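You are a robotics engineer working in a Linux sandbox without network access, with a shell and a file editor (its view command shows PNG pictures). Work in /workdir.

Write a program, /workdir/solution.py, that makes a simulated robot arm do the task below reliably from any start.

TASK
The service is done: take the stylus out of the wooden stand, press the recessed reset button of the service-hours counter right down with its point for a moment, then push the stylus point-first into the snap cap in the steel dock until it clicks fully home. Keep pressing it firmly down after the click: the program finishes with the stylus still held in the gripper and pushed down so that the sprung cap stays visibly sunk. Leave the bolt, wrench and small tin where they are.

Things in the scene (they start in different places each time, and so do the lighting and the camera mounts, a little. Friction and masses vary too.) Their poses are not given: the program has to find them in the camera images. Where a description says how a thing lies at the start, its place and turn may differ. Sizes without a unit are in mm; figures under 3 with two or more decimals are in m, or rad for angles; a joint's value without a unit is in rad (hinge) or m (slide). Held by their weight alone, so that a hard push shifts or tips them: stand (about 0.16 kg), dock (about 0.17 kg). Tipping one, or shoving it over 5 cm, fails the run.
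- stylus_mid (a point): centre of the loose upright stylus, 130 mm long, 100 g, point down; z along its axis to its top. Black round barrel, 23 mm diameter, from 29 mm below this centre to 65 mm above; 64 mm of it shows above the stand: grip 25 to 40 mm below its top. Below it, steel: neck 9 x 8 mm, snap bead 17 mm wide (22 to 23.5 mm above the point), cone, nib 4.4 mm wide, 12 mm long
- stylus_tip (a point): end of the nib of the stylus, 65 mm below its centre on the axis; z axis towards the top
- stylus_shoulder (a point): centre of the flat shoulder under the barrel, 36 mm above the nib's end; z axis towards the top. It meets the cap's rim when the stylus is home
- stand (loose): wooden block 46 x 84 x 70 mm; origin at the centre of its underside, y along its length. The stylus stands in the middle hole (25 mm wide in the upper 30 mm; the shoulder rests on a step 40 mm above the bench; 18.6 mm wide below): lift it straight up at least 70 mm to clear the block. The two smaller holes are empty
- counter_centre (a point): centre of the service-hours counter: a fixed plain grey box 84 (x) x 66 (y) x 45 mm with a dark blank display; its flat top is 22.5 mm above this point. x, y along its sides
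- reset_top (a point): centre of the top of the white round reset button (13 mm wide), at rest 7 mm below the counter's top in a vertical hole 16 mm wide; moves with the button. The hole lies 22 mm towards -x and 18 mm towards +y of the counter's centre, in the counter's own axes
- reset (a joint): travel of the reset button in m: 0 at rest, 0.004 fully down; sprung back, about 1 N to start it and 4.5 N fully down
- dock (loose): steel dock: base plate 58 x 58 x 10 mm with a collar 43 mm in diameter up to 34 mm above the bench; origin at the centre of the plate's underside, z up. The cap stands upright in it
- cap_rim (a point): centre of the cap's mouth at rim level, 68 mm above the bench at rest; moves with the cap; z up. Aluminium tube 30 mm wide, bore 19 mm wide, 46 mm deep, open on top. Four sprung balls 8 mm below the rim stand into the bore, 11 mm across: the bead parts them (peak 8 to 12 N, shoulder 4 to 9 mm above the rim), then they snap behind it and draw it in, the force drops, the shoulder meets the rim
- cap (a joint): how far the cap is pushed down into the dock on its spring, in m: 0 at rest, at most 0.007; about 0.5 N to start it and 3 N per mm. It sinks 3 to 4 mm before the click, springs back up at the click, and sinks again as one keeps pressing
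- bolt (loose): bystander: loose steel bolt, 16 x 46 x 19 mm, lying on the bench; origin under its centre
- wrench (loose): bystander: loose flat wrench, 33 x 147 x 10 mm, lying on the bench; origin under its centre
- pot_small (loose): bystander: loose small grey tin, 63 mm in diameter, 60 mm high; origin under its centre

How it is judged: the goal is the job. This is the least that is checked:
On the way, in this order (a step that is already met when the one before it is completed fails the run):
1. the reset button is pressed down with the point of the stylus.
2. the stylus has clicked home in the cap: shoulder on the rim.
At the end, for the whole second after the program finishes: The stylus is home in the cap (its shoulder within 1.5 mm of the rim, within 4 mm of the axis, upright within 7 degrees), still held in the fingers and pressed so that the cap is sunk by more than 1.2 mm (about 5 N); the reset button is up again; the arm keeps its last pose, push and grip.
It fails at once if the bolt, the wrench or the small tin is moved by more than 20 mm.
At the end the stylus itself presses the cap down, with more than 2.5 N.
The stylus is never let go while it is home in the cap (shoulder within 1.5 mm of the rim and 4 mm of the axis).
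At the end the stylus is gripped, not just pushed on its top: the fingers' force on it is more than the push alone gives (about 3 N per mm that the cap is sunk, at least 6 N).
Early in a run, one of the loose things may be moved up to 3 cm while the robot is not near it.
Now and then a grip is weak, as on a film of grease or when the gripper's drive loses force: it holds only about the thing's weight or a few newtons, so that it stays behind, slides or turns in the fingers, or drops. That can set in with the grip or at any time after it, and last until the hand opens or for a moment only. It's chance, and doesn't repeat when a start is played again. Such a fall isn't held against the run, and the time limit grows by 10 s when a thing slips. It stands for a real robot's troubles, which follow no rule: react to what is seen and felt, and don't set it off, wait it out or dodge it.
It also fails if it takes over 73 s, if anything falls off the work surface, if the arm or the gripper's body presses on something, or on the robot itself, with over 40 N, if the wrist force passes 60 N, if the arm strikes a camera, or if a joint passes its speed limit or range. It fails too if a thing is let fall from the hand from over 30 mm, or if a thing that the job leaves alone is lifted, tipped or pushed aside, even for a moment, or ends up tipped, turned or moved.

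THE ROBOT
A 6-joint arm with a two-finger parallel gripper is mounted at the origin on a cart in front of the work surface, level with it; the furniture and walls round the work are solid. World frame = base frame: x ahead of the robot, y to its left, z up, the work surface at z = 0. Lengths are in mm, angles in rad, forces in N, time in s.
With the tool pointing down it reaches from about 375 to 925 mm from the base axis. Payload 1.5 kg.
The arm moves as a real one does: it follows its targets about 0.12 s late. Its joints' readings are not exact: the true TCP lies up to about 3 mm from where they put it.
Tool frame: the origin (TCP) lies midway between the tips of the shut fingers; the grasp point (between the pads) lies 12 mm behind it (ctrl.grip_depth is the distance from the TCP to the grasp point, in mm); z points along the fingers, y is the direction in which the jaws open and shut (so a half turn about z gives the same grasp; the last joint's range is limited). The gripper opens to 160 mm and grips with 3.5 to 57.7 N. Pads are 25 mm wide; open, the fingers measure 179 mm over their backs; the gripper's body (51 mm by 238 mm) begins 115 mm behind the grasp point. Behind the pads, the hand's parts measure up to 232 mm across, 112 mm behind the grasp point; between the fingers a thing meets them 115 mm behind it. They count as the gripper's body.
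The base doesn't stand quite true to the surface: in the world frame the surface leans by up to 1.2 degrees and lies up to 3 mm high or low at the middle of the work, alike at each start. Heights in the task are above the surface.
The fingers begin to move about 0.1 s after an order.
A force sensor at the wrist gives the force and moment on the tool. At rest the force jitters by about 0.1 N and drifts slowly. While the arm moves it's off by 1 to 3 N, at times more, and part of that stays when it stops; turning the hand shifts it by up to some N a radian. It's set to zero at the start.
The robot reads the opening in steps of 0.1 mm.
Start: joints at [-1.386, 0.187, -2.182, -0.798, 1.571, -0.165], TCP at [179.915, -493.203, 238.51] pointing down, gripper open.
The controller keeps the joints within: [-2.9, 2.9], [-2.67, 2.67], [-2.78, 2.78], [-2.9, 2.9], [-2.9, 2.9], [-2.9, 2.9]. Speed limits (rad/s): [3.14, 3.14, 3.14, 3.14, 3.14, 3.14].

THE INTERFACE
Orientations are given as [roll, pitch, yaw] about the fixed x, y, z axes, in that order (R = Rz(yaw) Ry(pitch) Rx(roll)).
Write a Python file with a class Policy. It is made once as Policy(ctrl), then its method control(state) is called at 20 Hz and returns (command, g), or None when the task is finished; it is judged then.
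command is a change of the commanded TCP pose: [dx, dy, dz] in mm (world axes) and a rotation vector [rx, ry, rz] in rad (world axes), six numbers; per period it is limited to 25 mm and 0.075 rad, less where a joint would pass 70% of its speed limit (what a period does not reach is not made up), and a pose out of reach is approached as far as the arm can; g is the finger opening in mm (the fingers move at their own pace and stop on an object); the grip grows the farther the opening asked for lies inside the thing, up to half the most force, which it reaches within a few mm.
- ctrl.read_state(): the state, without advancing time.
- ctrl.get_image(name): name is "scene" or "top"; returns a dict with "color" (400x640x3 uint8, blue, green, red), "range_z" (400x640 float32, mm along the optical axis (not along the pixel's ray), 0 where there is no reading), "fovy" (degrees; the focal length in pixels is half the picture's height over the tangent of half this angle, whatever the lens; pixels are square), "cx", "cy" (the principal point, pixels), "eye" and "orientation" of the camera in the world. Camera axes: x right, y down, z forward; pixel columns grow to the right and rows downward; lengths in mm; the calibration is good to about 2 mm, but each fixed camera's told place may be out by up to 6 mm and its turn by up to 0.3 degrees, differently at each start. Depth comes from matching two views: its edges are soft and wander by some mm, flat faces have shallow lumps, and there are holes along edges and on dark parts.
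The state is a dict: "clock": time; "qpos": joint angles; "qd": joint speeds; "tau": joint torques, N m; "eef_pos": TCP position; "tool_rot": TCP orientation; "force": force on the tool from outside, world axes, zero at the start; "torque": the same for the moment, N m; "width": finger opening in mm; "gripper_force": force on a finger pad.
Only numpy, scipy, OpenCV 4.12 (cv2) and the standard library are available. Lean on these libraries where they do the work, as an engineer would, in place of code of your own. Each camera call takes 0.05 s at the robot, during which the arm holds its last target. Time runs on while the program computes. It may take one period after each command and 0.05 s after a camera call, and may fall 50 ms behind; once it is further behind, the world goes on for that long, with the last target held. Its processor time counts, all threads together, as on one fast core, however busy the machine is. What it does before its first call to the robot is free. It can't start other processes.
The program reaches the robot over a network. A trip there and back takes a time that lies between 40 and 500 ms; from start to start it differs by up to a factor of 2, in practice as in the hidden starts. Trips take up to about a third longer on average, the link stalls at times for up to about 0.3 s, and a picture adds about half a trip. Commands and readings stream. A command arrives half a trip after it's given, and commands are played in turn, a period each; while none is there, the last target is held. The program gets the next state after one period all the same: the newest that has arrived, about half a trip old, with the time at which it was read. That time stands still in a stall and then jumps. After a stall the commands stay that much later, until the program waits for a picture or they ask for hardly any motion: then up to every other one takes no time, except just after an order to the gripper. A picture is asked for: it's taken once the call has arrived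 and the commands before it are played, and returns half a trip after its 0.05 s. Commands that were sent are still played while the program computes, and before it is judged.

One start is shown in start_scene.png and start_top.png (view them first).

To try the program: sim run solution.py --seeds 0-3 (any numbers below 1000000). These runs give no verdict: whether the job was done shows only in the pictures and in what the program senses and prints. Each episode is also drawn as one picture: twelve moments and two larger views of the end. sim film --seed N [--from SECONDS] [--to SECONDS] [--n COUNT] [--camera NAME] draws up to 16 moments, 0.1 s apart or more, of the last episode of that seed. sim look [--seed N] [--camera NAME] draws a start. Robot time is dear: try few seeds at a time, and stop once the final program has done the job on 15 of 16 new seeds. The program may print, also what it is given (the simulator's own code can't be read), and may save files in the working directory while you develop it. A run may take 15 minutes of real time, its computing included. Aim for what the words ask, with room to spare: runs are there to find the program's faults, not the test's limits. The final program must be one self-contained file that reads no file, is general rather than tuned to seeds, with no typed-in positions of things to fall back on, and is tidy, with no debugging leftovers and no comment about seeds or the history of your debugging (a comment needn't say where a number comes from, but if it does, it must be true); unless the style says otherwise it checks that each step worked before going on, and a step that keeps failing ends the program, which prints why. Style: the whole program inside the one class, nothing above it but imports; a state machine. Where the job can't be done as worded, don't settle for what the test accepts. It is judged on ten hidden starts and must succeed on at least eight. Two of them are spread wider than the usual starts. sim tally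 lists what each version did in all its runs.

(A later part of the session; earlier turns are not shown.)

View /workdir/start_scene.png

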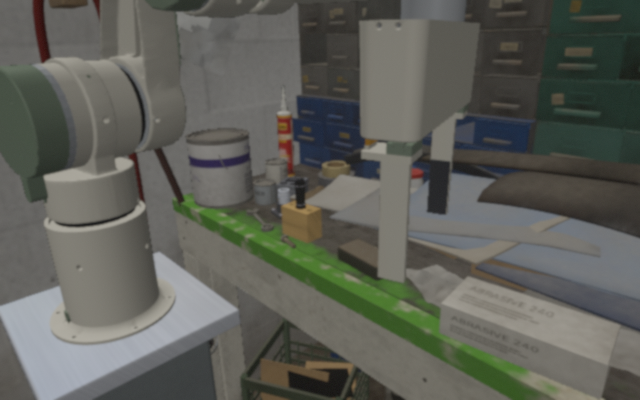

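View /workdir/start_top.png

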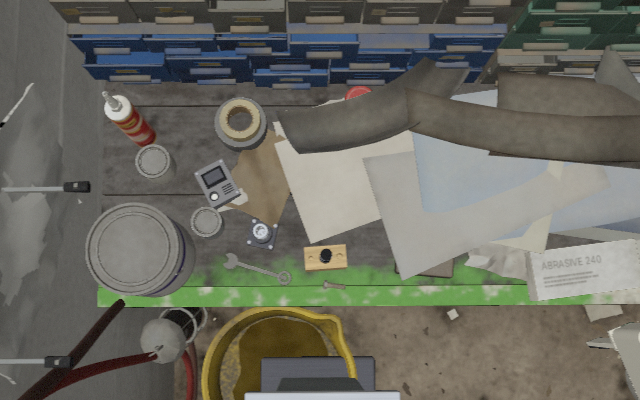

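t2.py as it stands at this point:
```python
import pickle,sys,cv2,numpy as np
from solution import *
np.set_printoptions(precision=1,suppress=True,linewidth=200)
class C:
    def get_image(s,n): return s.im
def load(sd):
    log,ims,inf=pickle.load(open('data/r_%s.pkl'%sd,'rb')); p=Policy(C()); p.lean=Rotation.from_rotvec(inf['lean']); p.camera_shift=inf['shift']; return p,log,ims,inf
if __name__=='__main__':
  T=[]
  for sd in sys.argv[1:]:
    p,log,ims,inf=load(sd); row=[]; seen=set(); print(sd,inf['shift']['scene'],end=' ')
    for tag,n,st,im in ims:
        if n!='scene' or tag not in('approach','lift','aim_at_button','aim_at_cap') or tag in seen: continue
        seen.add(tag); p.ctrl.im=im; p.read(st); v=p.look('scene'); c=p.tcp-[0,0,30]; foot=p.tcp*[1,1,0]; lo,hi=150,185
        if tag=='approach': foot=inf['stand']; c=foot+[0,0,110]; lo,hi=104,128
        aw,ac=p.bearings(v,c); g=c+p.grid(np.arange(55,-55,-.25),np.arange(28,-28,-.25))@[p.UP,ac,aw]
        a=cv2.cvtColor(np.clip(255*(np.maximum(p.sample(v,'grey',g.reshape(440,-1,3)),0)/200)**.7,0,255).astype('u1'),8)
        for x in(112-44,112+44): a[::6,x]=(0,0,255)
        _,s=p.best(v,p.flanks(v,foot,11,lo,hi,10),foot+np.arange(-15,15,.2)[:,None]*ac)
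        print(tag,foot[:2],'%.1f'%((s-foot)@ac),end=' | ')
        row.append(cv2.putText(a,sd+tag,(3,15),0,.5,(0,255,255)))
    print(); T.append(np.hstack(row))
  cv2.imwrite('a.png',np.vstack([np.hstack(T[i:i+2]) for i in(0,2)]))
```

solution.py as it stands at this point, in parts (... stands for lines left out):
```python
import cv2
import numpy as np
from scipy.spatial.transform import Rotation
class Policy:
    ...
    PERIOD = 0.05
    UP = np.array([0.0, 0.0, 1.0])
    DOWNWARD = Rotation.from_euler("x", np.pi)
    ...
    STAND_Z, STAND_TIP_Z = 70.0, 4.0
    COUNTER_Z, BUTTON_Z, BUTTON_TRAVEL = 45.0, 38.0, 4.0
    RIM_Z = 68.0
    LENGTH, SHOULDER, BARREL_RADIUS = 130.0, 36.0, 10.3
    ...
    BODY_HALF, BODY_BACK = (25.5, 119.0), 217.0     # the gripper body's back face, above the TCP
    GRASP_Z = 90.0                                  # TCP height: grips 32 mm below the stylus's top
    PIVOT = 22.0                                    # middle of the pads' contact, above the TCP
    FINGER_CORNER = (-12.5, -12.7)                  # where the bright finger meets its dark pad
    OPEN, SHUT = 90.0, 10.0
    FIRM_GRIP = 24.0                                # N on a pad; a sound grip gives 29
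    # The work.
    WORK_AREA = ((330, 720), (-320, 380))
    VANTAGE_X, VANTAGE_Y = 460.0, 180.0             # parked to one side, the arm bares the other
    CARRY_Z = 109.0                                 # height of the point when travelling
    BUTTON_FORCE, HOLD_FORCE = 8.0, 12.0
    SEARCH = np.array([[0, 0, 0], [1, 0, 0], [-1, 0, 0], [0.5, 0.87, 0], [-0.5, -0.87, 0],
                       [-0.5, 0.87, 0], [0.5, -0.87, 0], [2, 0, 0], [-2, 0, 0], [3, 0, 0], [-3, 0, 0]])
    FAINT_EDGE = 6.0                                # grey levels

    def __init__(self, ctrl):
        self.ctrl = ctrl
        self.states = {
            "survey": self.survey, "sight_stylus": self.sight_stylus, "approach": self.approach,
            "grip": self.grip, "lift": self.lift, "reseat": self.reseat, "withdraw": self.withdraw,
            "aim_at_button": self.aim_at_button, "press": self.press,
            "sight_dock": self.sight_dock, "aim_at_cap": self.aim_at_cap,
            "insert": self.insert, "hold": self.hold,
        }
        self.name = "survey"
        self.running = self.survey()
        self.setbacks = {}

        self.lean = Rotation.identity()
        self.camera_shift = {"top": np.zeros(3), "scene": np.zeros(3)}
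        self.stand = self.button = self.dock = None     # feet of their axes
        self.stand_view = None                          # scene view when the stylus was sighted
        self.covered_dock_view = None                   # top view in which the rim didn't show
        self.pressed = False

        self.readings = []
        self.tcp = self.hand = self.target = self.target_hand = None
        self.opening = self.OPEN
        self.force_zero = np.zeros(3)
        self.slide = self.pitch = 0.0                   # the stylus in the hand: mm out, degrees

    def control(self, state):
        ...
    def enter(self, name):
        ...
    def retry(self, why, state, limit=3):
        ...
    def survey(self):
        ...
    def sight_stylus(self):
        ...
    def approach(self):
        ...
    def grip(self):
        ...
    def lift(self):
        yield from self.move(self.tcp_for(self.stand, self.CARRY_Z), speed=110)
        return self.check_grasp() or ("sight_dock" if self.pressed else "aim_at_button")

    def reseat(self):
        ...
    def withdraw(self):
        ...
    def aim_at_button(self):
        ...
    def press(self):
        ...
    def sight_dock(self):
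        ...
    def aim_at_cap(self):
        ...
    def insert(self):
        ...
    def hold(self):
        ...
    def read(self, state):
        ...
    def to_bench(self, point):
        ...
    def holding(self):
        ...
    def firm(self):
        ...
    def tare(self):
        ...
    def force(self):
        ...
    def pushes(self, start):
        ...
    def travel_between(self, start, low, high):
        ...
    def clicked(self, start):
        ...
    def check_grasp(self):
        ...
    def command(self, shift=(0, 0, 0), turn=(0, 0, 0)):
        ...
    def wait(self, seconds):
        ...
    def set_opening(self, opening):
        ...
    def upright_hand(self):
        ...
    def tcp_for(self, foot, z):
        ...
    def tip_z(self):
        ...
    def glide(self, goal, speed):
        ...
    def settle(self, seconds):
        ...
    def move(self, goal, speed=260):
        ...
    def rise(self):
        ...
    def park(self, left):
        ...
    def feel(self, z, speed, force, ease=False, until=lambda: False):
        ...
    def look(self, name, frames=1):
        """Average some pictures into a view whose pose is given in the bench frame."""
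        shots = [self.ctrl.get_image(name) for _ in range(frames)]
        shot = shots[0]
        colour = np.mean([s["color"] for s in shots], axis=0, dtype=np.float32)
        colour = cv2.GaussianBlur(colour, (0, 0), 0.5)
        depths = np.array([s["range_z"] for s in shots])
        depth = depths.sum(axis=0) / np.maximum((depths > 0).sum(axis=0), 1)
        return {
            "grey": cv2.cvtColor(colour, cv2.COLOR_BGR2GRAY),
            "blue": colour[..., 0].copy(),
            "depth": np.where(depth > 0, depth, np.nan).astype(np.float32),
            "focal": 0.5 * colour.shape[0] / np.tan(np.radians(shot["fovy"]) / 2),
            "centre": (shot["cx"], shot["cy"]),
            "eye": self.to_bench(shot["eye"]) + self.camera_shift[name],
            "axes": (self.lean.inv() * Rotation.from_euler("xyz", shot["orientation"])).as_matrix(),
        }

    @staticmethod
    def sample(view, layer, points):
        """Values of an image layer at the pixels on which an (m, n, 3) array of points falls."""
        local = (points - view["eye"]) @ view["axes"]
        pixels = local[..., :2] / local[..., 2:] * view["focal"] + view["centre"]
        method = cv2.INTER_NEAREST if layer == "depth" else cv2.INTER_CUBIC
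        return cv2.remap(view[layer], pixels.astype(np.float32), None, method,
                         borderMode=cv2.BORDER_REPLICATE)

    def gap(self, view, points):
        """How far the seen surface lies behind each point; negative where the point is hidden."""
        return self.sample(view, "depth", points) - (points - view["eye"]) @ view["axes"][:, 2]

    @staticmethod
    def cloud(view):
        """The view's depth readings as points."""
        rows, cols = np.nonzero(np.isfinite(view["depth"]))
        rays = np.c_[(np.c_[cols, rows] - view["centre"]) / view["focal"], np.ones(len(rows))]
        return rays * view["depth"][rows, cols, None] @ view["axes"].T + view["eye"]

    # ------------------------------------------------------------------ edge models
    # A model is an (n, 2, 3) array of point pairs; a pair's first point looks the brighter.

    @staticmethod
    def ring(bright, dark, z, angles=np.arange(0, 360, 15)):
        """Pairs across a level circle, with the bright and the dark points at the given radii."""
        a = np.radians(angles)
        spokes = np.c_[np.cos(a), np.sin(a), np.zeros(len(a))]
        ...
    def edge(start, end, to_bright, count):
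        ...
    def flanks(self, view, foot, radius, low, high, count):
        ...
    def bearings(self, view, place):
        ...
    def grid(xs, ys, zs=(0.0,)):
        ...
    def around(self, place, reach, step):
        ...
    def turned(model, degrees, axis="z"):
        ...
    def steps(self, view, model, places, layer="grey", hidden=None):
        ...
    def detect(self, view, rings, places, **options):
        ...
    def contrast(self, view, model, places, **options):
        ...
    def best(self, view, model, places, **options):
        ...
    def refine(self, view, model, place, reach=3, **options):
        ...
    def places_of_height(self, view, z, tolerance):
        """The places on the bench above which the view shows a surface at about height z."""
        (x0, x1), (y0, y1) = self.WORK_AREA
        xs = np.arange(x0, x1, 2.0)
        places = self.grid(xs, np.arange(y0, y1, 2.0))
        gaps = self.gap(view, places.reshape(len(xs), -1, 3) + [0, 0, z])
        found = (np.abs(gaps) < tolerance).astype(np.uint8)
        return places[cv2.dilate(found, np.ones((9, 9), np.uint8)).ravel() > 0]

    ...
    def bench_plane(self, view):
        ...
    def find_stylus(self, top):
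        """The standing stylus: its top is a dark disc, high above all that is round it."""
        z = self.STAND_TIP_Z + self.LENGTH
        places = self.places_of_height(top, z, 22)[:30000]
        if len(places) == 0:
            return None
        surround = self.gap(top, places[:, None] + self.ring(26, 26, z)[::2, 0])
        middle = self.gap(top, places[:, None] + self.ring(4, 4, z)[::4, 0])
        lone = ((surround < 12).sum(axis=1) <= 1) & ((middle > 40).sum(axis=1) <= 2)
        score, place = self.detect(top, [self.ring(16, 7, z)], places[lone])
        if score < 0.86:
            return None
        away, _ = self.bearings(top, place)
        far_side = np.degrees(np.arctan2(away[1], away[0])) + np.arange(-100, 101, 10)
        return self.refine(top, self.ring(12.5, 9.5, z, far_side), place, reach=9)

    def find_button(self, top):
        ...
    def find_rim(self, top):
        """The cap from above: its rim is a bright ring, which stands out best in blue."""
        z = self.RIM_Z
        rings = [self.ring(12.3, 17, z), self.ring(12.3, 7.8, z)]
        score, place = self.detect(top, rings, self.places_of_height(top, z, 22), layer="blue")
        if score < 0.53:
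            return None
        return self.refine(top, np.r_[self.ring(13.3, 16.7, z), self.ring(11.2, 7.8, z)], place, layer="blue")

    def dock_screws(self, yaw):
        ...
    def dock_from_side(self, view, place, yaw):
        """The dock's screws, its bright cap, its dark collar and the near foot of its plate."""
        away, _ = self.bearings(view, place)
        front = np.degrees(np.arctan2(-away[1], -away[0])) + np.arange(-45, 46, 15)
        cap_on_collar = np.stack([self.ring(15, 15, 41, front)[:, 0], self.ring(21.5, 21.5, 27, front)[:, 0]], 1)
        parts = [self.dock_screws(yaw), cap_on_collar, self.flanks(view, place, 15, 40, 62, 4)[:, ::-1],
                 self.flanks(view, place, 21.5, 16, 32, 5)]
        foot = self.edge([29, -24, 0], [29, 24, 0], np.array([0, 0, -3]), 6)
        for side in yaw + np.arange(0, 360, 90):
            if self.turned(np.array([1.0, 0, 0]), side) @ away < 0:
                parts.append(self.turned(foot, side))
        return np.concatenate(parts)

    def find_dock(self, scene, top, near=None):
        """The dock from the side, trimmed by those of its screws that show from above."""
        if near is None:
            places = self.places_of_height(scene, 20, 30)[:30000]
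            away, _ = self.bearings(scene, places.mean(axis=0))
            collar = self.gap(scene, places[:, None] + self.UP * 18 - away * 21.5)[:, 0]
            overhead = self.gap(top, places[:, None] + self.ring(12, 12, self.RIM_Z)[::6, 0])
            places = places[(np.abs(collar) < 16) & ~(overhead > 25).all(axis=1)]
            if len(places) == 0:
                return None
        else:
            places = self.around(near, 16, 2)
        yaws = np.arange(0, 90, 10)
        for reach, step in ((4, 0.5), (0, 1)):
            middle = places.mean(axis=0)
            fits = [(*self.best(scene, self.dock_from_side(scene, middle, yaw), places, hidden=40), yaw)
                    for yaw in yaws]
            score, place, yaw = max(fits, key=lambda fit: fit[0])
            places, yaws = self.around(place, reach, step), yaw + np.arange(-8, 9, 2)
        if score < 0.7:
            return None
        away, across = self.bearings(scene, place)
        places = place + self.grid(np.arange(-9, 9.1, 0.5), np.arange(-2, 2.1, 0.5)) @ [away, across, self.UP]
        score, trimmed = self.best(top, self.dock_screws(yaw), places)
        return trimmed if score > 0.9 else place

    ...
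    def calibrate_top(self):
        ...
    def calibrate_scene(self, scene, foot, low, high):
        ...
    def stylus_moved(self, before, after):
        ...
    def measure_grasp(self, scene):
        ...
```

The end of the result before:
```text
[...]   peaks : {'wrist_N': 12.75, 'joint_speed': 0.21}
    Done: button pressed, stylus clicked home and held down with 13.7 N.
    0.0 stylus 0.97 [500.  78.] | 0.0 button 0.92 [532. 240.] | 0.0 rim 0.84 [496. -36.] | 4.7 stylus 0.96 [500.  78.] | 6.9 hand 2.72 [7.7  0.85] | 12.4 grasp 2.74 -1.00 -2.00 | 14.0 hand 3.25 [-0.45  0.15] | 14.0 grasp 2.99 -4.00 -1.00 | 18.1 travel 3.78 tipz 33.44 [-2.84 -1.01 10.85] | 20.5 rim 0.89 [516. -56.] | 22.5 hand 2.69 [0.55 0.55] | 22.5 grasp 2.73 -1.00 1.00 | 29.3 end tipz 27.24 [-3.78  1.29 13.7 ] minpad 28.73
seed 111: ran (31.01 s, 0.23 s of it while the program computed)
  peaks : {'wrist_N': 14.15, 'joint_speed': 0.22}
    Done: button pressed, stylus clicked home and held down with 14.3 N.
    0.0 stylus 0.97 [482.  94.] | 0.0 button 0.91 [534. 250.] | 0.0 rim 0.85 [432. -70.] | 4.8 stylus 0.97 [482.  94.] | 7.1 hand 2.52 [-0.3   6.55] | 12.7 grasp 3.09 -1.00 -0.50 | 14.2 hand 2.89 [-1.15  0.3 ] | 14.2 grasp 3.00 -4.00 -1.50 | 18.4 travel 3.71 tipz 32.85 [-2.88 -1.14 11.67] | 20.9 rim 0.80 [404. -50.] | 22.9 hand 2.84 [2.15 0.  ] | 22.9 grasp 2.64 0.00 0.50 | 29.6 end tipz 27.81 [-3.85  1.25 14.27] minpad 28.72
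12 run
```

```bash
cd /workdir; python3 - <<'E'
s=open('solution.py').read()
s=s.replace('''            "blue": colour[..., 0].copy(),
''','''            "blue": colour[..., 0].copy(),
            "red": colour[..., 2].copy(),
            "tint": 2 * (colour[..., 0] - colour[..., 1:].mean(axis=2)),
''').replace('places[lone])','places[lone], layer="red")').replace('place, reach=9)','place, reach=9, layer="red")')
open('solution.py','w').write(s)
E
cat > t4.py <<'E'
from t2 import *
import glob,t2
src=open('solution.py').read().replace('        if score < 0.7:\n            return None\n        away, across','        self.ds=score\n        away, across')
g={};exec(src,g);P=t2.Policy=g['Policy']; ob=P.detect
def det(s,v,m,p,**o):
    for oo in [o]+([dict(layer='tint')] if o.get('layer')=='blue' else []):
        r=ob(s,v,m,p,**oo)
        if r[1] is not None: print(oo.get('layer'),'%.2f'%r[0],r[1][:2],'(%.2f)'%ob(s,v,m,p[np.linalg.norm(p-r[1],axis=1)>25],**oo)[0],end=' ')
    return ob(s,v,m,p,**o)
P.detect=det
for sd in sorted(int(f[7:-4]) for f in glob.glob('data/r_*')):
    if sd==2: continue
    p,log,ims,inf=load(sd); print(sd,end=' ')
    def V(tag,n): p.ctrl.im=[i[3] for i in ims if i[:2]==(tag,n)][0]; return p.look(n)
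    t=V('survey','top'); a=p.find_stylus(t); print((a-inf['stand'])[:2],end=' '); p.find_rim(t)
    t=V('sight_dock','top'); print('| empty',end=' '); p.find_stylus(t)
    d=p.find_dock(V('aim_at_button','scene'),t); print('| side %.2f'%p.ds,(d-inf['dock'])[:2])
E
python3 t4.py
```

```text
0 red 0.98 [446.  18.] (0.62) [-1.  -0.6] blue 0.80 [480. 156.] (0.40) tint 0.33 [354. 308.] (0.33) | empty red 0.58 [698.  86.] (0.52) | side 1.16 [ 0.2 -0.7]
1 red 0.98 [444. -26.] (0.83) [-0.4  0.3] blue 0.79 [484. 104.] (0.42) tint 0.36 [670. 360.] (0.33) | empty red 0.81 [624.  42.] (0.72) | side 0.95 [-112.  -226.2]
3 red 0.98 [466. -76.] (0.75) [-0.7 -1. ] blue 0.75 [482. 106.] (0.45) tint 0.32 [676. 370.] (0.32) | empty red 0.74 [692.  78.] (0.61) | side 1.49 [-0.3 -0.7]
4 red 0.98 [420. -98.] (0.84) [-1.4  0.3] blue 0.42 [664.  84.] (0.40) tint 0.41 [422. -84.] (0.34) | empty red 0.83 [624.  42.] (0.71) | side 1.28 [-0.7 -1.1]
5 red 0.97 [434.  88.] (0.65) [1. 0.] blue 0.84 [426. -94.] (0.41) tint 0.33 [388. 282.] (0.32) | empty red 0.60 [ 596. -190.] (0.53) | side 2.20 [-6.4  7.8]
6 red 0.97 [456. 112.] (0.78) [-0.1 -1.3] blue 0.79 [424.  -6.] (0.37) tint 0.33 [676. 372.] (0.31) | empty red 0.77 [624.  42.] (0.70) | side 1.84 [ 0.  -0.5]
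10 red 0.97 [ 498. -168.] (0.82) [-1.2 -0.2] blue 0.89 [528.  32.] (0.43) tint 0.85 [528.  32.] (0.32) | empty red 0.82 [626.  40.] (0.74) | side 0.78 [-171.5 -210.8]
12 red 0.95 [534.  28.] (0.54) [0.9 0.4] blue 0.41 [642. 336.] (0.40) tint 0.39 [534.  62.] (0.32) | empty red 0.54 [ 614. -188.] (0.51) | side 1.42 [-0.2 -0.3]
15 red 0.96 [416.  36.] (0.61) [-0.5  0.5] blue 0.45 [474. -50.] (0.42) tint 0.34 [416.  54.] (0.31) | empty red 0.50 [ 626. -186.] (0.26) | side 2.12 [1.5 0.2]
18 red 0.95 [538.  18.] (0.77) [0.3 0.6] blue 0.63 [ 518. -108.] (0.42) tint 0.63 [ 518. -108.] (0.40) | empty red 0.81 [628.  40.] (0.75) | side 1.00 [-151.6  -85.4]
21 red 0.93 [552.  68.] (0.60) [0.9 1.5] blue 0.64 [500. -52.] (0.40) tint 0.57 [500. -52.] (0.32) | empty red 0.58 [ 598. -188.] (0.53) | side 1.11 [-129.5 -127.5]
25 red 0.97 [ 482. -162.] (0.75) [ 0.2 -0. ] blue 0.71 [500.  -4.] (0.39) tint 0.75 [500.  -6.] (0.32) | empty red 0.73 [626.  40.] (0.71) | side 0.89 [-122.5 -211.7]
35 red 0.97 [468.  54.] (0.60) [0.4 2.1] blue 0.43 [666.  88.] (0.40) tint 0.36 [ 376. -148.] (0.34) | empty red 0.58 [ 594. -188.] (0.57) | side 2.01 [-0.8 -0.1]
38 red 0.97 [508.  20.] (0.65) [0.6 1. ] blue 0.39 [666.  86.] (0.38) tint 0.31 [398. 278.] (0.31) | empty red 0.65 [692.  80.] (0.52) | side 1.78 [-0.5 -1.5]
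51 red 0.96 [462. 170.] (0.81) [1.1 0.3] blue 0.69 [440.   2.] (0.44) tint 0.36 [666. 352.] (0.34) | empty red 0.74 [ 416. -270.] (0.62) | side 1.58 [0.3 0.8]
57 red 0.97 [474.  34.] (0.83) [ 0.4 -0.1] blue 0.44 [666.  84.] (0.40) tint 0.37 [430. 268.] (0.36) | empty red 0.78 [630.  44.] (0.66) | side 2.13 [0.1 0.1]
100 red 0.94 [502.  -6.] (0.56) [0.  0.3] blue 0.48 [ 472. -112.] (0.41) tint 0.39 [ 452. -120.] (0.31) | empty red 0.58 [ 592. -190.] (0.51) | side 1.64 [-0.8 -2.5]
101 red 0.98 [474. -14.] (0.59) [-0.3 -0.8] blue 0.71 [540.  88.] (0.40) tint 0.33 [356. 306.] (0.31) | empty red 0.66 [694.  78.] (0.58) | side 0.94 [-148.1 -289.6]
102 red 0.97 [502. -82.] (0.61) [-0.5 -1. ] blue 0.91 [566.  56.] (0.44) tint 0.82 [564.  58.] (0.36) | empty red 0.59 [ 568. -194.] (0.56) | side 0.93 [-182.5 -249.7]
103 red 0.97 [490.  86.] (0.69) [0.1 0.8] blue 0.84 [458. -92.] (0.45) tint 0.30 [374. 290.] (0.30) | empty red 0.62 [698.  84.] (0.31) | side 1.90 [ 0.3 -0.3]
104 red 0.91 [512. 128.] (0.82) [0.1 0. ] blue 0.91 [474. -14.] (0.37) tint 0.66 [472. -14.] (0.37) | empty red 0.84 [624.  40.] (0.76) | side 1.80 [-0.1 -0.2]
105 red 0.97 [456. -14.] (0.61) [-1.3 -0.3] blue 0.85 [500. 148.] (0.40) tint 0.32 [486. 282.] (0.30) | empty red 0.56 [ 598. -190.] (0.55) | side 1.39 [-1.5  0.2]
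106 red 0.97 [434. 166.] (0.80) [ 0.6 -0.2] blue 0.82 [422.  14.] (0.40) tint 0.34 [678. 370.] (0.31) | empty red 0.88 [626.  40.] (0.63) | side 1.86 [0.5 0.5]
107 red 0.98 [458. -74.] (0.76) [-0.6 -0.2] blue 0.83 [474. 124.] (0.41) tint 0.36 [374. 288.] (0.33) | empty red 0.75 [694.  78.] (0.59) | side 1.76 [-0.5  0.2]
108 red 0.97 [ 444. -148.] (0.68) [-0.3 -0.9] blue 0.80 [478.  42.] (0.44) tint 0.35 [482.  48.] (0.33) | empty red 0.64 [696.  74.] (0.58) | side 1.70 [ 0.4 -0.1]
109 red 0.97 [466.  88.] (0.67) [0.2 1.4] blue 0.78 [ 438. -112.] (0.41) tint 0.35 [374. 288.] (0.31) | empty red 0.62 [642.  58.] (0.59) | side 1.95 [ 0.5 -0.5]
110 red 0.97 [508.  80.] (0.78) [0.  0.7] blue 0.88 [502. -36.] (0.39) tint 0.52 [502. -36.] (0.36) | empty red 0.80 [624.  38.] (0.75) | side 0.98 [-0.9  0.5]
111 red 0.98 [482. 100.] (0.75) [1.1 0.2] blue 0.78 [432. -64.] (0.43) tint 0.42 [432. -62.] (0.34) | empty red 0.79 [632.  46.] (0.55) | side 1.84 [ 0.5 -0.4]
```

```bash
cd /workdir; python3 - <<'E'
s=open('solution.py').read()
def rep(a,b):
    global s
    assert s.count(a)==1,(s.count(a),a)
    s=s.replace(a,b)
rep('''        surround = self.gap(top, places[:, None] + self.ring(26, 26, z)[::2, 0])
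        middle = self.gap(top, places[:, None] + self.ring(4, 4, z)[::4, 0])
        lone = ((surround < 12).sum(axis=1) <= 1) & ((middle > 40).sum(axis=1) <= 2)
''','''        surround = self.gap(top, places[:, None] + np.r_[self.circle(24, z), self.circle(34, z)])
        middle = self.gap(top, places[:, None] + self.circle(4, z)[::4])
        lone = ((surround < 14).sum(axis=1) <= 1) & ((middle > 40).sum(axis=1) <= 2)
''')
a=s.index('    @staticmethod\n    def ring('); b=s.index('    @staticmethod\n    def edge(')
s=s[:a]+'''    @staticmethod
    def circle(radius, z, angles=SPOKES):
        a = np.radians(angles)
        return np.c_[radius * np.cos(a), radius * np.sin(a), np.full(len(a), z)]

    def ring(self, bright, dark, z, angles=SPOKES):
        """Pairs across a level circle, with the bright and the dark points at the given radii."""
        return np.stack([self.circle(bright, z, angles), self.circle(dark, z, angles)], axis=1)

'''+s[b:]
rep('''    FAINT_EDGE = 6.0                                # grey levels
''','''
    # The pictures.
    FAINT_EDGE = 6.0                                # grey levels
    SPOKES = range(0, 360, 15)
    MOST_PLACES = 32000                             # cv2.remap takes no more rows than 32766
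''')
s=s.replace('[:30000]','')
rep('np.uint8)).ravel() > 0]','np.uint8)).ravel() > 0][:self.MOST_PLACES]')
rep('np.stack([self.ring(15, 15, 41, front)[:, 0], self.ring(21.5, 21.5, 27, front)[:, 0]], 1)','np.stack([self.circle(15, 41, front), self.circle(21.5, 27, front)], axis=1)')
rep('self.ring(12, 12, self.RIM_Z)[::6, 0]','self.circle(12, self.RIM_Z)[::6]')
rep('''        score, place = self.detect(top, rings, self.places_of_height(top, z, 22), layer="blue")
        if score < 0.53:
            return None
        return self.refine(top, np.r_[self.ring(13.3, 16.7, z), self.ring(11.2, 7.8, z)], place, layer="blue")''','''        places = self.places_of_height(top, z, 22)
        for layer in ("blue", "tint"):
            score, place = self.detect(top, rings, places, layer=layer)
            if score > 0.53:
                outline = np.r_[self.ring(13.3, 16.7, z), self.ring(11.2, 7.8, z)]
                return self.refine(top, outline, place, layer=layer)
        return None''')
rep('is a bright ring, which stands out best in blue','is a bright, bluish ring')
rep('''        if score < 0.7:
            return None
        away, across''','''        if score < 0.7 or self.best(scene, self.dock_screws(yaw), place[None], hidden=40)[0] < 0.6:
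            return None
        away, across''')
open('solution.py','w').write(s)
t=open('t4.py').read()
import re
t=re.sub(r"src=open.*\n","import re\nsrc=re.sub(r'        if score < 0.7 or.*\\\\n.*\\\\n','        self.ds=score; self.sc=self.best(scene, self.dock_screws(yaw), place[None], hidden=40)[0]; self.one=max(self.detect(scene,[m[:4],m[4:]],place[None],hidden=40)[0] for m in np.split(self.dock_screws(yaw),4))\\\\n',open('solution.py').read())\n",t).replace("%p.ds,","%p.ds,'%.2f %.2f'%(p.sc,p.one),")
open('t4.py','w').write(t)
E
python3 t4.py | sed 's/\[[^]]*\] blue.*| empty/| empty/'
```

```text
0 red 0.98 [446.  18.] (0.25) | empty red 0.46 [ 610. -190.] (0.24) None 0.78 [484.  142.5] (0.00) None 0.74 [484.  142.5] (0.00) None 0.00 [484.  142.5] (0.00) None 0.00 [484.  142.5] (0.00) | side 1.16 0.77 0.78 [ 0.2 -0.7]
1 red 0.98 [444. -26.] (0.00) | empty None 0.12 [ 395.5 -133. ] (0.00) None 0.00 [ 395.5 -133. ] (0.00) None 0.00 [ 395.5 -133. ] (0.00) None 0.00 [ 395.5 -133. ] (0.00) | side 0.95 0.49 0.12 [-112.  -226.2]
3 red 0.98 [466. -76.] (0.42) | empty red 0.53 [ 594. -194.] (0.38) None 0.86 [503.5  96.5] (0.00) None 0.82 [503.5  96.5] (0.00) None 0.80 [503.5  96.5] (0.00) None 0.00 [503.5  96.5] (0.00) | side 1.49 1.31 0.86 [-0.3 -0.7]
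4 red 0.98 [420. -98.] (0.00) | empty None 0.00 [492.5  50.5] (0.00) None 0.86 [492.5  50.5] (0.00) None 0.00 [492.5  50.5] (0.00) None 0.82 [492.5  50.5] (0.00) | side 1.28 0.91 0.86 [-0.7 -1.1]
5 red 0.97 [434.  88.] (0.60) | empty red 0.60 [ 596. -190.] (0.37) None 0.90 [400.5 -83. ] (0.00) None 0.93 [400.5 -83. ] (0.00) None 0.00 [400.5 -83. ] (0.00) None 0.85 [400.5 -83. ] (0.00) | side 2.20 1.87 0.93 [-6.4  7.8]
6 red 0.97 [456. 112.] (0.56) | empty red 0.45 [ 626. -190.] (0.16) None 0.86 [448.   -7.5] (0.00) None 0.90 [448.   -7.5] (0.00) None 0.00 [448.   -7.5] (0.00) None 0.88 [448.   -7.5] (0.00) | side 1.84 1.63 0.90 [ 0.  -0.5]
10 red 0.97 [ 498. -168.] (0.00) | empty red 0.31 [658.  62.] (0.28) None 0.60 [ 364.  -199.5] (0.00) None 0.18 [ 364.  -199.5] (0.00) None 0.25 [ 364.  -199.5] (0.00) None 0.00 [ 364.  -199.5] (0.00) | side 0.78 0.99 0.60 [-171.5 -210.8]
12 red 0.95 [534.  28.] (0.54) | empty red 0.54 [ 614. -188.] (0.51) None 0.91 [ 493.5 -147.5] (0.00) None 0.14 [ 493.5 -147.5] (0.00) None 0.00 [ 493.5 -147.5] (0.00) None 0.89 [ 493.5 -147.5] (0.00) | side 1.42 1.34 0.91 [-0.2 -0.3]
15 red 0.96 [416.  36.] (0.47) | empty red 0.50 [ 618. -188.] (0.24) None 0.91 [ 411.5 -152.5] (0.00) None 0.92 [ 411.5 -152.5] (0.00) None 0.00 [ 411.5 -152.5] (0.00) None 0.90 [ 411.5 -152.5] (0.00) | side 2.12 1.87 0.92 [1.5 0.2]
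18 red 0.95 [538.  18.] (0.00) | empty None 0.07 [ 370. -164.] (0.00) None 0.77 [ 370. -164.] (0.00) None 0.00 [ 370. -164.] (0.00) None 0.24 [ 370. -164.] (0.00) | side 1.00 0.72 0.77 [-151.6  -85.4]
21 red 0.93 [552.  68.] (0.60) | empty red 0.58 [ 598. -188.] (0.53) None 0.29 [ 385.5 -204.5] (0.00) None 0.42 [ 385.5 -204.5] (0.00) None 0.00 [ 385.5 -204.5] (0.00) None 0.00 [ 385.5 -204.5] (0.00) | side 1.11 0.78 0.42 [-129.5 -127.5]
25 red 0.97 [ 482. -162.] (0.00) | empty red 0.42 [644.  58.] (0.00) None 0.00 [ 393.  -229.5] (0.00) None 0.08 [ 393.  -229.5] (0.00) None 0.00 [ 393.  -229.5] (0.00) None 0.00 [ 393.  -229.5] (0.00) | side 0.89 0.31 0.08 [-122.5 -211.7]
35 red 0.97 [468.  54.] (0.59) | empty red 0.58 [ 594. -188.] (0.43) None 0.90 [ 436.  -160.5] (0.00) None 0.89 [ 436.  -160.5] (0.00) None 0.90 [ 436.  -160.5] (0.00) None 0.00 [ 436.  -160.5] (0.00) | side 2.01 1.72 0.90 [-0.8 -0.1]
38 red 0.97 [508.  20.] (0.56) | empty red 0.43 [ 618. -190.] (0.25) None 0.92 [ 514.5 -181.5] (0.00) None 0.90 [ 514.5 -181.5] (0.00) None 0.90 [ 514.5 -181.5] (0.00) None 0.00 [ 514.5 -181.5] (0.00) | side 1.78 1.84 0.92 [-0.5 -1.5]
51 red 0.96 [462. 170.] (0.51) | empty red 0.48 [ 616. -192.] (0.22) None 0.87 [463.  -15.5] (0.00) None 0.85 [463.  -15.5] (0.00) None 0.82 [463.  -15.5] (0.00) None 0.00 [463.  -15.5] (0.00) | side 1.58 1.44 0.87 [0.3 0.8]
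57 red 0.97 [474.  34.] (0.00) | empty None 0.92 [ 439.5 -145. ] (0.00) None 0.87 [ 439.5 -145. ] (0.00) None 0.90 [ 439.5 -145. ] (0.00) None 0.00 [ 439.5 -145. ] (0.00) | side 2.13 1.84 0.92 [0.1 0.1]
100 red 0.94 [502.  -6.] (0.56) | empty red 0.58 [ 592. -190.] (0.23) None 0.91 [ 483.  -114.5] (0.00) None 0.88 [ 483.  -114.5] (0.00) None 0.85 [ 483.  -114.5] (0.00) None 0.00 [ 483.  -114.5] (0.00) | side 1.64 1.64 0.91 [-0.8 -2.5]
101 red 0.98 [474. -14.] (0.59) | empty red 0.58 [ 598. -190.] (0.37) None 0.04 [ 368.  -201.5] (0.00) None 0.56 [ 368.  -201.5] (0.00) None 0.00 [ 368.  -201.5] (0.00) None 0.05 [ 368.  -201.5] (0.00) | side 0.94 0.70 0.56 [-148.1 -289.6]
102 red 0.97 [502. -82.] (0.61) | empty red 0.59 [ 568. -194.] (0.56) None 0.00 [ 360.  -195.5] (0.00) None 0.62 [ 360.  -195.5] (0.00) None 0.00 [ 360.  -195.5] (0.00) None 0.73 [ 360.  -195.5] (0.00) | side 0.93 0.90 0.73 [-182.5 -249.7]
103 red 0.97 [490.  86.] (0.25) | empty red 0.21 [ 614. -204.] (0.00) None 0.92 [ 445.5 -101. ] (0.00) None 0.88 [ 445.5 -101. ] (0.00) None 0.89 [ 445.5 -101. ] (0.00) None 0.00 [ 445.5 -101. ] (0.00) | side 1.90 1.73 0.92 [ 0.3 -0.3]
104 red 0.91 [512. 128.] (0.29) | empty None 0.87 [455.5 -25. ] (0.00) None 0.88 [455.5 -25. ] (0.00) None 0.86 [455.5 -25. ] (0.00) None 0.00 [455.5 -25. ] (0.00) | side 1.80 1.52 0.88 [-0.1 -0.2]
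105 red 0.97 [456. -14.] (0.58) | empty red 0.56 [ 598. -190.] (0.39) None 0.68 [508.5 168. ] (0.00) None 0.73 [508.5 168. ] (0.00) None 0.00 [508.5 168. ] (0.00) None 0.00 [508.5 168. ] (0.00) | side 1.39 0.82 0.73 [-1.5  0.2]
106 red 0.97 [434. 166.] (0.29) | empty None 0.88 [445.5   4.5] (0.00) None 0.88 [445.5   4.5] (0.00) None 0.00 [445.5   4.5] (0.00) None 0.88 [445.5   4.5] (0.00) | side 1.86 1.71 0.88 [0.5 0.5]
107 red 0.98 [458. -74.] (0.53) | empty red 0.51 [ 622. -188.] (0.25) None 0.88 [460.5 101. ] (0.00) None 0.87 [460.5 101. ] (0.00) None 0.73 [460.5 101. ] (0.00) None 0.00 [460.5 101. ] (0.00) | side 1.76 1.48 0.88 [-0.5  0.2]
108 red 0.97 [ 444. -148.] (0.39) | empty red 0.58 [ 592. -192.] (0.46) None 0.87 [456.   30.5] (0.00) None 0.84 [456.   30.5] (0.00) None 0.84 [456.   30.5] (0.00) None 0.00 [456.   30.5] (0.00) | side 1.70 1.48 0.87 [ 0.4 -0.1]
109 red 0.97 [466.  88.] (0.51) | empty red 0.59 [ 596. -190.] (0.49) None 0.91 [ 421. -117.] (0.00) None 0.88 [ 421. -117.] (0.00) None 0.86 [ 421. -117.] (0.00) None 0.00 [ 421. -117.] (0.00) | side 1.95 1.68 0.91 [ 0.5 -0.5]
110 red 0.97 [508.  80.] (0.46) | empty red 0.53 [ 620. -188.] (0.41) None 0.86 [516.5 -55. ] (0.00) None 0.82 [516.5 -55. ] (0.00) None 0.00 [516.5 -55. ] (0.00) None 0.00 [516.5 -55. ] (0.00) | side 0.98 1.34 0.86 [-0.9  0.5]
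111 red 0.98 [482. 100.] (0.58) | empty red 0.55 [ 594. -194.] (0.54) None 0.89 [406.5 -49.5] (0.00) None 0.82 [406.5 -49.5] (0.00) None 0.89 [406.5 -49.5] (0.00) None 0.00 [406.5 -49.5] (0.00) | side 1.84 1.58 0.89 [ 0.5 -0.4]
```

```bash
cd /workdir; python3 - <<'E'
s=open('solution.py').read()
def rep(a,b):
    global s
    assert s.count(a)==1,(s.count(a),a)
    s=s.replace(a,b)
rep('score < 0.86','score < 0.75')
rep('if score < 0.7 or self.best(scene, self.dock_screws(yaw), place[None], hidden=40)[0] < 0.6:','if score < 1.1:')
rep('''        parts = [self.dock_screws(yaw), cap_on_collar, self.flanks(view, place, 15, 40, 62, 4)[:, ::-1],
                 self.flanks(view, place, 21.5, 16, 32, 5)]''','''        cap = self.flanks(view, place, 15, 40, 62, 4)[:, ::-1]
        collar = self.flanks(view, place, 21.5, 16, 32, 5)
        parts = [self.dock_screws(yaw)] * 3 + [cap, cap_on_collar, collar]''')
rep('''"""The dock's screws, its bright cap, its dark collar and the near foot of its plate."""''','''"""The dock's screws (which count most), bright cap, dark collar and the foot of its plate."""''')
open('solution.py','w').write(s)
E
cat > t5.py <<'E'
from t2 import *
import glob,t2
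src=open('solution.py').read().replace('        if score < 1.1:\n            return None\n','        self.ds=score\n')
g={};exec(src,g);P=t2.Policy=g['Policy']
for sd in sorted(int(f[7:-4]) for f in glob.glob('data/r_*')):
    if sd==2: continue
    p,log,ims,inf=load(sd)
    def V(tag,n): p.ctrl.im=[i[3] for i in ims if i[:2]==(tag,n)][0]; return p.look(n)
    t=V('sight_dock','top'); d=p.find_dock(V('aim_at_button','scene'),t); print(sd,'%.2f'%p.ds,(d-inf['dock'])[:2],end=' | ')
print()
for fn in glob.glob('data/s_*'):
    p=P(C()); p.lean=Rotation.from_rotvec([-.017,-.012,0]); p.ctrl.im=pickle.load(open(fn,'rb'))[0]; t=p.look('top'); print(fn[7:-4],p.find_stylus(t),p.find_button(t),p.find_rim(t))
E
python3 t5.py; sed -n 1,390p solution.py
```

```text
0 0.98 [-0.  -0.8] | 1 0.80 [-109.4 -305.6] | 3 1.40 [-0.5 -0.8] | 4 1.10 [-0.7 -1.1] | 5 2.04 [-6.4  7.8] | 6 1.74 [ 0.  -0.5] | 10 0.88 [-171.5 -210.8] | 12 1.40 [ 0.  -0.3] | 15 2.00 [1.5 0.2] | 18 0.87 [-151.6  -85.4] | 21 1.34 [-2.  -2.5] | 25 0.92 [-151.5 -176.2] | 35 1.87 [-0.8 -0.1] | 38 1.81 [-1.  -1.5] | 51 1.51 [0.3 0.8] | 57 1.99 [0.1 0.1] | 100 1.65 [-0.5 -1.3] | 101 0.81 [-140.1 -337.6] | 102 0.93 [-183.  -247.2] | 103 1.82 [ 0.3 -0.3] | 104 1.67 [-0.1 -0.2] | 105 1.12 [-0.7 -1.4] | 106 1.79 [0.5 0.5] | 107 1.62 [-0.5  0.2] | 108 1.60 [ 0.2 -0.3] | 109 1.82 [ 0.5 -0.5] | 110 1.16 [-0.9  0.5] | 111 1.72 [ 0.5 -0.4] | 
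21 [562.3  71.5   0. ] [549.7 263.4   0. ] [504.9 -49.5   0. ]
53 [567.4  19.2   0. ] [532.1 231.6   0. ] [ 520.5 -111.     0. ]
18 [543.7  20.2   0. ] [481.4 149.6   0. ] [ 520.3 -104.9    0. ]
2 [ 469.3 -118.8    0. ] [555.  142.9   0. ] [486.9  21.4   0. ]
47 [ 477.6 -118.5    0. ] [574.1 176.2   0. ] [504.3  30.    0. ]
25 [ 480.7 -165.5    0. ] [529.7 177.4   0. ] [496.3  -6.2   0. ]
48 [572.   87.2   0. ] [521.5 207.6   0. ] [526.6 -18.9   0. ]
20 [515.5  25.2   0. ] [521.4 174.3   0. ] None
35 [471.4  53.5   0. ] [527.  136.8   0. ] None
43 [546.1 -58.9   0. ] [598.6 265.6   0. ] [570.8 111.1   0. ]
57 [476.9  36.    0. ] [579.7 241.3   0. ] None
10 [ 502.7 -169.8    0. ] [532.9 232.3   0. ] [530.3  31.1   0. ]
38 [514.4  22.3   0. ] [539.4 180.4   0. ] None
15 [423.   37.6   0. ] [520.9 203.1   0. ] None
12 [538.   29.4   0. ] [514.6 177.8   0. ] None
51 [465.  177.3   0. ] [586.5 126.    0. ] [440.6   5.2   0. ]
0 [455.4  17.4   0. ] [565.5 260.4   0. ] [485.1 155.7   0. ]
36 [ 457.3 -138.3    0. ] [492.6 112.6   0. ] [470.9  -7.8   0. ]
import cv2
import numpy as np
from scipy.spatial.transform import Rotation


class Policy:
    """Take the stylus, press the reset button with it, click it into the cap and keep pressing.

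    A state machine: each state is a generator that yields one command per period and returns
    the name of the next state. Places are in the bench frame (mm), which is the world frame
    turned so that the bench is level. The hand's rotation is the identity when it points down
    with its jaws along y.
    """

    PERIOD = 0.05
    UP = np.array([0.0, 0.0, 1.0])
    DOWNWARD = Rotation.from_euler("x", np.pi)

    # The things: heights above the bench, and lengths from the stylus's point.
    STAND_Z, STAND_TIP_Z = 70.0, 4.0
    COUNTER_Z, BUTTON_Z, BUTTON_TRAVEL = 45.0, 38.0, 4.0
    RIM_Z = 68.0
    LENGTH, SHOULDER, BARREL_RADIUS = 130.0, 36.0, 10.3

    # The hand.
    BODY_HALF, BODY_BACK = (25.5, 119.0), 217.0     # the gripper body's back face, above the TCP
    GRASP_Z = 90.0                                  # TCP height: grips 32 mm below the stylus's top
    PIVOT = 22.0                                    # middle of the pads' contact, above the TCP
    FINGER_CORNER = (-12.5, -12.7)                  # where the bright finger meets its dark pad
    OPEN, SHUT = 90.0, 10.0
    FIRM_GRIP = 24.0                                # N on a pad; a sound grip gives 29

    # The work.
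    WORK_AREA = ((330, 720), (-320, 380))
    VANTAGE_X, VANTAGE_Y = 460.0, 180.0             # parked to one side, the arm bares the other
    CARRY_Z = 109.0                                 # height of the point when travelling
    BUTTON_FORCE, HOLD_FORCE = 8.0, 12.0
    SEARCH = np.array([[0, 0, 0], [1, 0, 0], [-1, 0, 0], [0.5, 0.87, 0], [-0.5, -0.87, 0],
                       [-0.5, 0.87, 0], [0.5, -0.87, 0], [2, 0, 0], [-2, 0, 0], [3, 0, 0], [-3, 0, 0]])

    # The pictures.
    FAINT_EDGE = 6.0                                # grey levels
    SPOKES = range(0, 360, 15)
    MOST_PLACES = 32000                             # cv2.remap takes no more rows than 32766

    def __init__(self, ctrl):
        self.ctrl = ctrl
        self.states = {
            "survey": self.survey, "sight_stylus": self.sight_stylus, "approach": self.approach,
            "grip": self.grip, "lift": self.lift, "reseat": self.reseat, "withdraw": self.withdraw,
            "aim_at_button": self.aim_at_button, "press": self.press,
            "sight_dock": self.sight_dock, "aim_at_cap": self.aim_at_cap,
            "insert": self.insert, "hold": self.hold,
        }
        self.name = "survey"
        self.running = self.survey()
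        self.setbacks = {}

        self.lean = Rotation.identity()
        self.camera_shift = {"top": np.zeros(3), "scene": np.zeros(3)}
        self.stand = self.button = self.dock = None     # feet of their axes
        self.stand_view = None                          # scene view when the stylus was sighted
        self.covered_dock_view = None                   # top view in which the rim didn't show
        self.pressed = False

        self.readings = []
        self.tcp = self.hand = self.target = self.target_hand = None
        self.opening = self.OPEN
        self.force_zero = np.zeros(3)
        self.slide = self.pitch = 0.0                   # the stylus in the hand: mm out, degrees

    def control(self, state):
        self.read(state)
        if self.opening == self.SHUT and self.name != "grip" and not self.holding():
            self.enter(self.retry("the stylus has left the fingers", "withdraw"))
        while self.name in self.states:
            try:
                return next(self.running)
            except StopIteration as end:
                self.enter(end.value)
        return None

    def enter(self, name):
        """Switch state; "done" and "failed" end the program."""
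        self.name = name
        if name in self.states:
            self.running = self.states[name]()

    def retry(self, why, state, limit=3):
        """Go on with `state` after a setback, unless the same setback keeps coming."""
        self.setbacks[why] = self.setbacks.get(why, 0) + 1
        if self.setbacks[why] > limit:
            print(f"Giving up: {why}.")
            return "failed"
        print(f"{self.readings[-1]['clock']:.1f} s: {why}; next: {state}.")
        return state

    # ------------------------------------------------------------------ states

    def survey(self):
        """Measure the bench's lean and find the things while the arm is out of the way."""
        slope = np.mean([self.bench_plane(self.look(name))[:2] for name in ("top", "scene")], axis=0)
        self.lean = self.lean * Rotation.from_rotvec([slope[1], -slope[0], 0])
        top = self.look("top", 2)
        self.stand, self.button, self.dock = self.find_stylus(top), self.find_button(top), self.find_rim(top)
        yield from self.wait(0.2)
        self.target, self.target_hand = self.tcp, self.hand
        if self.stand is None or self.button is None:
            return self.retry("the stylus or the reset button is not to be seen", "survey")
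        return "sight_stylus"

    def sight_stylus(self):
        """Look at the stylus from close by, as the stand may have been moved."""
        yield from self.park(self.stand[1] < 0)
        self.stand_view = self.look("scene")
        top = self.look("top", 2)
        stand = self.find_stylus(top)
        if stand is None:
            return self.retry("the stylus is not upright in its stand", "sight_stylus", limit=1)
        self.stand = stand
        return "approach"

    def approach(self):
        """Hover over the stylus and tie both cameras to the hand there."""
        yield from self.move(self.stand + self.UP * (self.STAND_TIP_Z + self.LENGTH + 40))
        if not self.calibrate_top():
            return self.retry("the top camera doesn't make out the hand", "sight_stylus")
        scene = self.look("scene")
        if self.stylus_moved(self.stand_view, scene):
            return self.retry("the stand has been moved", "sight_stylus")
        self.calibrate_scene(scene, self.stand, 104, 128)
        return "grip"

    def grip(self):
        """Close gently on the barrel and raise it a little, still inside its hole."""
        self.slide = self.pitch = 0.0
        grasp = self.stand + self.UP * self.GRASP_Z
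        yield from self.move(grasp, speed=120)
        yield from self.set_opening(30)
        for self.opening in np.linspace(30, 20, 9):
            yield self.command()
        self.opening = self.SHUT
        yield from self.wait(0.5)
        if not self.holding():
            return self.retry("the fingers missed the stylus", "withdraw")
        if self.firm():
            yield from self.glide(grasp + self.UP * 15, speed=60)
            yield from self.wait(0.15)
        if not self.firm():
            yield from self.tare()
            yield from self.feel(self.STAND_TIP_Z, speed=15, force=5)
            yield from self.set_opening(45)
            return self.retry("the grip is weak", "grip")
        return "lift"

    def lift(self):
        yield from self.move(self.tcp_for(self.stand, self.CARRY_Z), speed=110)
        return self.check_grasp() or ("sight_dock" if self.pressed else "aim_at_button")

    def reseat(self):
        """Put the stylus back into the stand and let go, so as to grip it afresh."""
        if np.linalg.norm((self.tcp - self.stand)[:2]) > 10:
            if self.tip_z() < self.CARRY_Z - 10:
                yield from self.rise()
            yield from self.move(self.tcp_for(self.stand, self.CARRY_Z), speed=200)
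            self.measure_grasp(self.look("scene"))
        yield from self.move(self.tcp_for(self.stand, self.STAND_Z + 5), speed=100)
        yield from self.tare()
        if (yield from self.feel(self.STAND_Z - 6, speed=15, force=1.4)):
            yield from self.rise()
            return self.retry("the point misses the stand's hole", "reseat", limit=1)
        entry = self.STAND_Z - self.SHOULDER
        for offset in self.SEARCH * 1.3:
            yield from self.glide(self.tcp_for(self.stand + offset, entry + 4), speed=60)
            if not (yield from self.feel(entry - 6, speed=12, force=1.4)):
                break
            self.slide += self.tip_z() - entry
        else:
            yield from self.rise()
            return self.retry("the barrel won't enter the stand", "reseat", limit=1)
        self.stand = self.stand + offset
        fingers_clear = self.STAND_Z + 4 - self.tcp_for(self.stand, 0)[2]
        yield from self.feel(max(self.STAND_TIP_Z + 2, fingers_clear), speed=20, force=1.6)
        yield from self.set_opening(45)
        return "grip"

    def withdraw(self):
        """Open the empty hand and raise it clear."""
        self.slide = self.pitch = 0.0
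        yield from self.set_opening(self.OPEN)
        yield from self.rise()
        return "sight_stylus"

    def aim_at_button(self):
        yield from self.move(self.tcp_for(self.button, self.CARRY_Z))
        self.calibrate_top()
        return self.check_grasp() or "press"

    def press(self):
        """Press until the button bottoms. Its soft travel tells it from the counter's top."""
        bottom = self.BUTTON_Z - self.BUTTON_TRAVEL
        for offset in self.SEARCH[:7] * 6:
            yield from self.move(self.tcp_for(self.button + offset, self.COUNTER_Z + 4), speed=120)
            yield from self.tare()
            start = len(self.readings)
            stopped = yield from self.feel(bottom - 8, speed=9, force=self.BUTTON_FORCE, ease=True,
                                           until=lambda: not self.firm())
            travel = self.travel_between(start, 0.9, 6.0) if stopped else np.inf
            if travel > 2.2:
                break
        if 2.2 < travel < 7:
            yield from self.wait(0.3)
            self.pressed = self.force()[2] > 6
        yield from self.rise()
        if self.pressed:
            return "sight_dock"
        if travel <= 2.2:
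            return self.retry("the point doesn't find the button's hole", "reseat", limit=1)
        return self.retry("the grip gave way on the button", "reseat")

    def sight_dock(self):
        """Find the dock where it is now: from above, or from the side if it's covered."""
        left = self.dock is None or self.dock[1] < 0
        for side in (left, not left):
            yield from self.park(side)
            top = self.look("top", 2)
            dock, self.covered_dock_view = self.find_rim(top), None
            if dock is None:
                dock, self.covered_dock_view = self.find_dock(self.look("scene", 2), top), top
            if dock is not None:
                self.dock = dock
                return "aim_at_cap"
        return self.retry("the dock is not to be seen", "sight_dock", limit=1)

    def aim_at_cap(self):
        yield from self.move(self.tcp_for(self.dock, self.CARRY_Z))
        self.calibrate_top()
        trouble = self.check_grasp()
        if trouble is None and self.covered_dock_view is not None:
            scene = self.look("scene", 3)
            shoulder = self.CARRY_Z + self.SHOULDER
            if self.pitch == 0:
                self.calibrate_scene(scene, self.tcp * [1, 1, 0], shoulder + 6, shoulder + 30)
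            dock = self.find_dock(scene, self.covered_dock_view, near=self.dock)
            if dock is not None:
                self.dock = dock
        return trouble or "insert"

    def insert(self):
        """Push the bead through the balls, until the force collapses with the click."""
        for offset in self.SEARCH[:7] * 6:
            yield from self.move(self.tcp_for(self.dock + offset, self.RIM_Z + 5), speed=120)
            yield from self.tare()
            if not (yield from self.feel(self.RIM_Z - 11, speed=16, force=3)):
                break
        else:
            yield from self.rise()
            return self.retry("the point doesn't find the cap's mouth", "sight_dock", limit=1)
        start = len(self.readings)
        blocked = yield from self.feel(self.RIM_Z - self.SHOULDER - 8, speed=10, force=15, ease=True,
                                       until=lambda: self.clicked(start) or not self.firm())
        if self.clicked(start):
            return "hold"
        missed = self.firm() and (blocked or self.pushes(start).max() < 1.2)
        yield from self.rise()
        if missed:
            return self.retry("the stylus didn't click into the cap", "sight_dock")
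        return self.retry("the grip gave way in the cap", "reseat")

    def hold(self):
        """Sink the cap with the stylus home. The hand must stay shut now, even if it slides."""
        fingers_clear = self.RIM_Z + 6 - self.tcp_for(self.dock, 0)[2]
        yield from self.feel(fingers_clear, speed=8, force=self.HOLD_FORCE, ease=True)
        push = self.force()[2]
        if push < 0.7 * self.HOLD_FORCE:
            return self.retry("the stylus is home, but slides in the fingers when pressed", "hold", limit=1)
        print(f"Done: button pressed, stylus clicked home and held down with {push:.1f} N.")
        return "done"

    # ------------------------------------------------------------------ what the arm feels

    def read(self, state):
        self.readings.append(state)
        self.tcp = self.to_bench(state["eef_pos"])
        self.hand = self.lean.inv() * Rotation.from_euler("xyz", state["tool_rot"]) * self.DOWNWARD
        if self.target is None:
            self.target, self.target_hand = self.tcp, self.hand

    def to_bench(self, point):
        middle = np.r_[np.mean(self.WORK_AREA, axis=1), 0]
        return self.lean.apply(point - middle, inverse=True) + middle

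    def holding(self):
        return 18 < self.readings[-1]["width"] < 26

    def firm(self):
        return self.readings[-1]["gripper_force"] > self.FIRM_GRIP

    def tare(self):
        yield from self.wait(0.1)
        self.force_zero = np.mean([r["force"] for r in self.readings[-4:]], axis=0)

    def force(self):
        return np.mean([r["force"] for r in self.readings[-2:]], axis=0) - self.force_zero

    def pushes(self, start):
        """The upward force on the tool in each reading from `start` on."""
        return np.array([r["force"][2] for r in self.readings[start:]]) - self.force_zero[2]

    def travel_between(self, start, low, high):
        """How far the hand sank while the push last grew from `low` to `high`."""
        pushes = self.pushes(start - 1)
        heights = np.array([r["eef_pos"][2] for r in self.readings[start - 1:]])
        last_below = [heights[pushes < level].min(initial=heights[0]) for level in (low, high)]
        return last_below[0] - last_below[1]

    def clicked(self, start):
        """Whether the push rose and then turned into a pull, as the balls drew the bead in."""
        pushes = self.pushes(start - 2)
        pulled = np.maximum(pushes[:-1], pushes[1:]) < -0.8
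        return bool(np.any(pulled & (np.maximum.accumulate(pushes[1:]) > 3)))

    def check_grasp(self):
        """Bring the stylus's pose in the hand up to date; name the remedy if the grasp is bad."""
        self.measure_grasp(self.look("scene"))
        if not self.firm():
            return self.retry("the grip is weak", "reseat")
        if abs(self.slide) > 7 or abs(self.pitch) > 5:
            return self.retry("the stylus has shifted in the fingers", "reseat")
        return None

    # ------------------------------------------------------------------ moving

    def command(self, shift=(0, 0, 0), turn=(0, 0, 0)):
        self.target = self.target + shift
        self.target_hand = Rotation.from_rotvec(turn) * self.target_hand
        return np.r_[self.lean.apply(shift), self.lean.apply(turn)], float(self.opening)

    def wait(self, seconds):
        for _ in range(round(seconds / self.PERIOD)):
            yield self.command()

    def set_opening(self, opening):
        self.opening = opening
        for _ in range(40):
            yield self.command()
            if abs(self.readings[-1]["width"] - opening) < 4:
                return

    def upright_hand(self):
        """The hand's rotation that holds the stylus upright."""
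        return Rotation.from_euler("y", -self.pitch, degrees=True)

    def tcp_for(self, foot, z):
        """The TCP's place that puts the point of the upright stylus z above `foot`."""
        to_pivot = self.GRASP_Z - self.STAND_TIP_Z + self.PIVOT + self.slide
        return foot + self.UP * (z + to_pivot) - self.upright_hand().apply(self.UP * self.PIVOT)

    def tip_z(self):
        return self.tcp[2] - self.tcp_for(0, 0)[2]

    def glide(self, goal, speed):
        """Send a smooth straight move, without waiting for the arm to arrive."""
        shift = goal - self.target
        turn = (self.upright_hand() * self.target_hand.inv()).as_rotvec()
        seconds = 0.35 + max(np.linalg.norm(shift) / speed, np.linalg.norm(turn) / 0.7)
        phases = np.linspace(0, np.pi, round(seconds / self.PERIOD) + 1)
        for share in np.diff(-np.cos(phases) / 2):
            yield self.command(shift * share, turn * share)

    def settle(self, seconds):
        """Wait until the readings are `seconds` newer and show the arm at rest."""
        end = self.readings[-1]["clock"] + seconds
        while True:
            yield self.command()
            now = self.readings[-1]
            if now["clock"] >= end + (0 if np.abs(now["qd"]).max() < 0.015 else 1):
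                return

    def move(self, goal, speed=260):
        """Move through free space, making up for whatever the arm fell short by."""
        for _ in range(3):
            yield from self.glide(goal, speed)
            yield from self.settle(0.35)
            if np.linalg.norm(self.tcp - goal) > 1.5:
                yield from self.settle(0.5)
            if np.linalg.norm(self.tcp - goal) <= 1.5:
                return
            self.target, self.target_hand = self.tcp, self.hand
```

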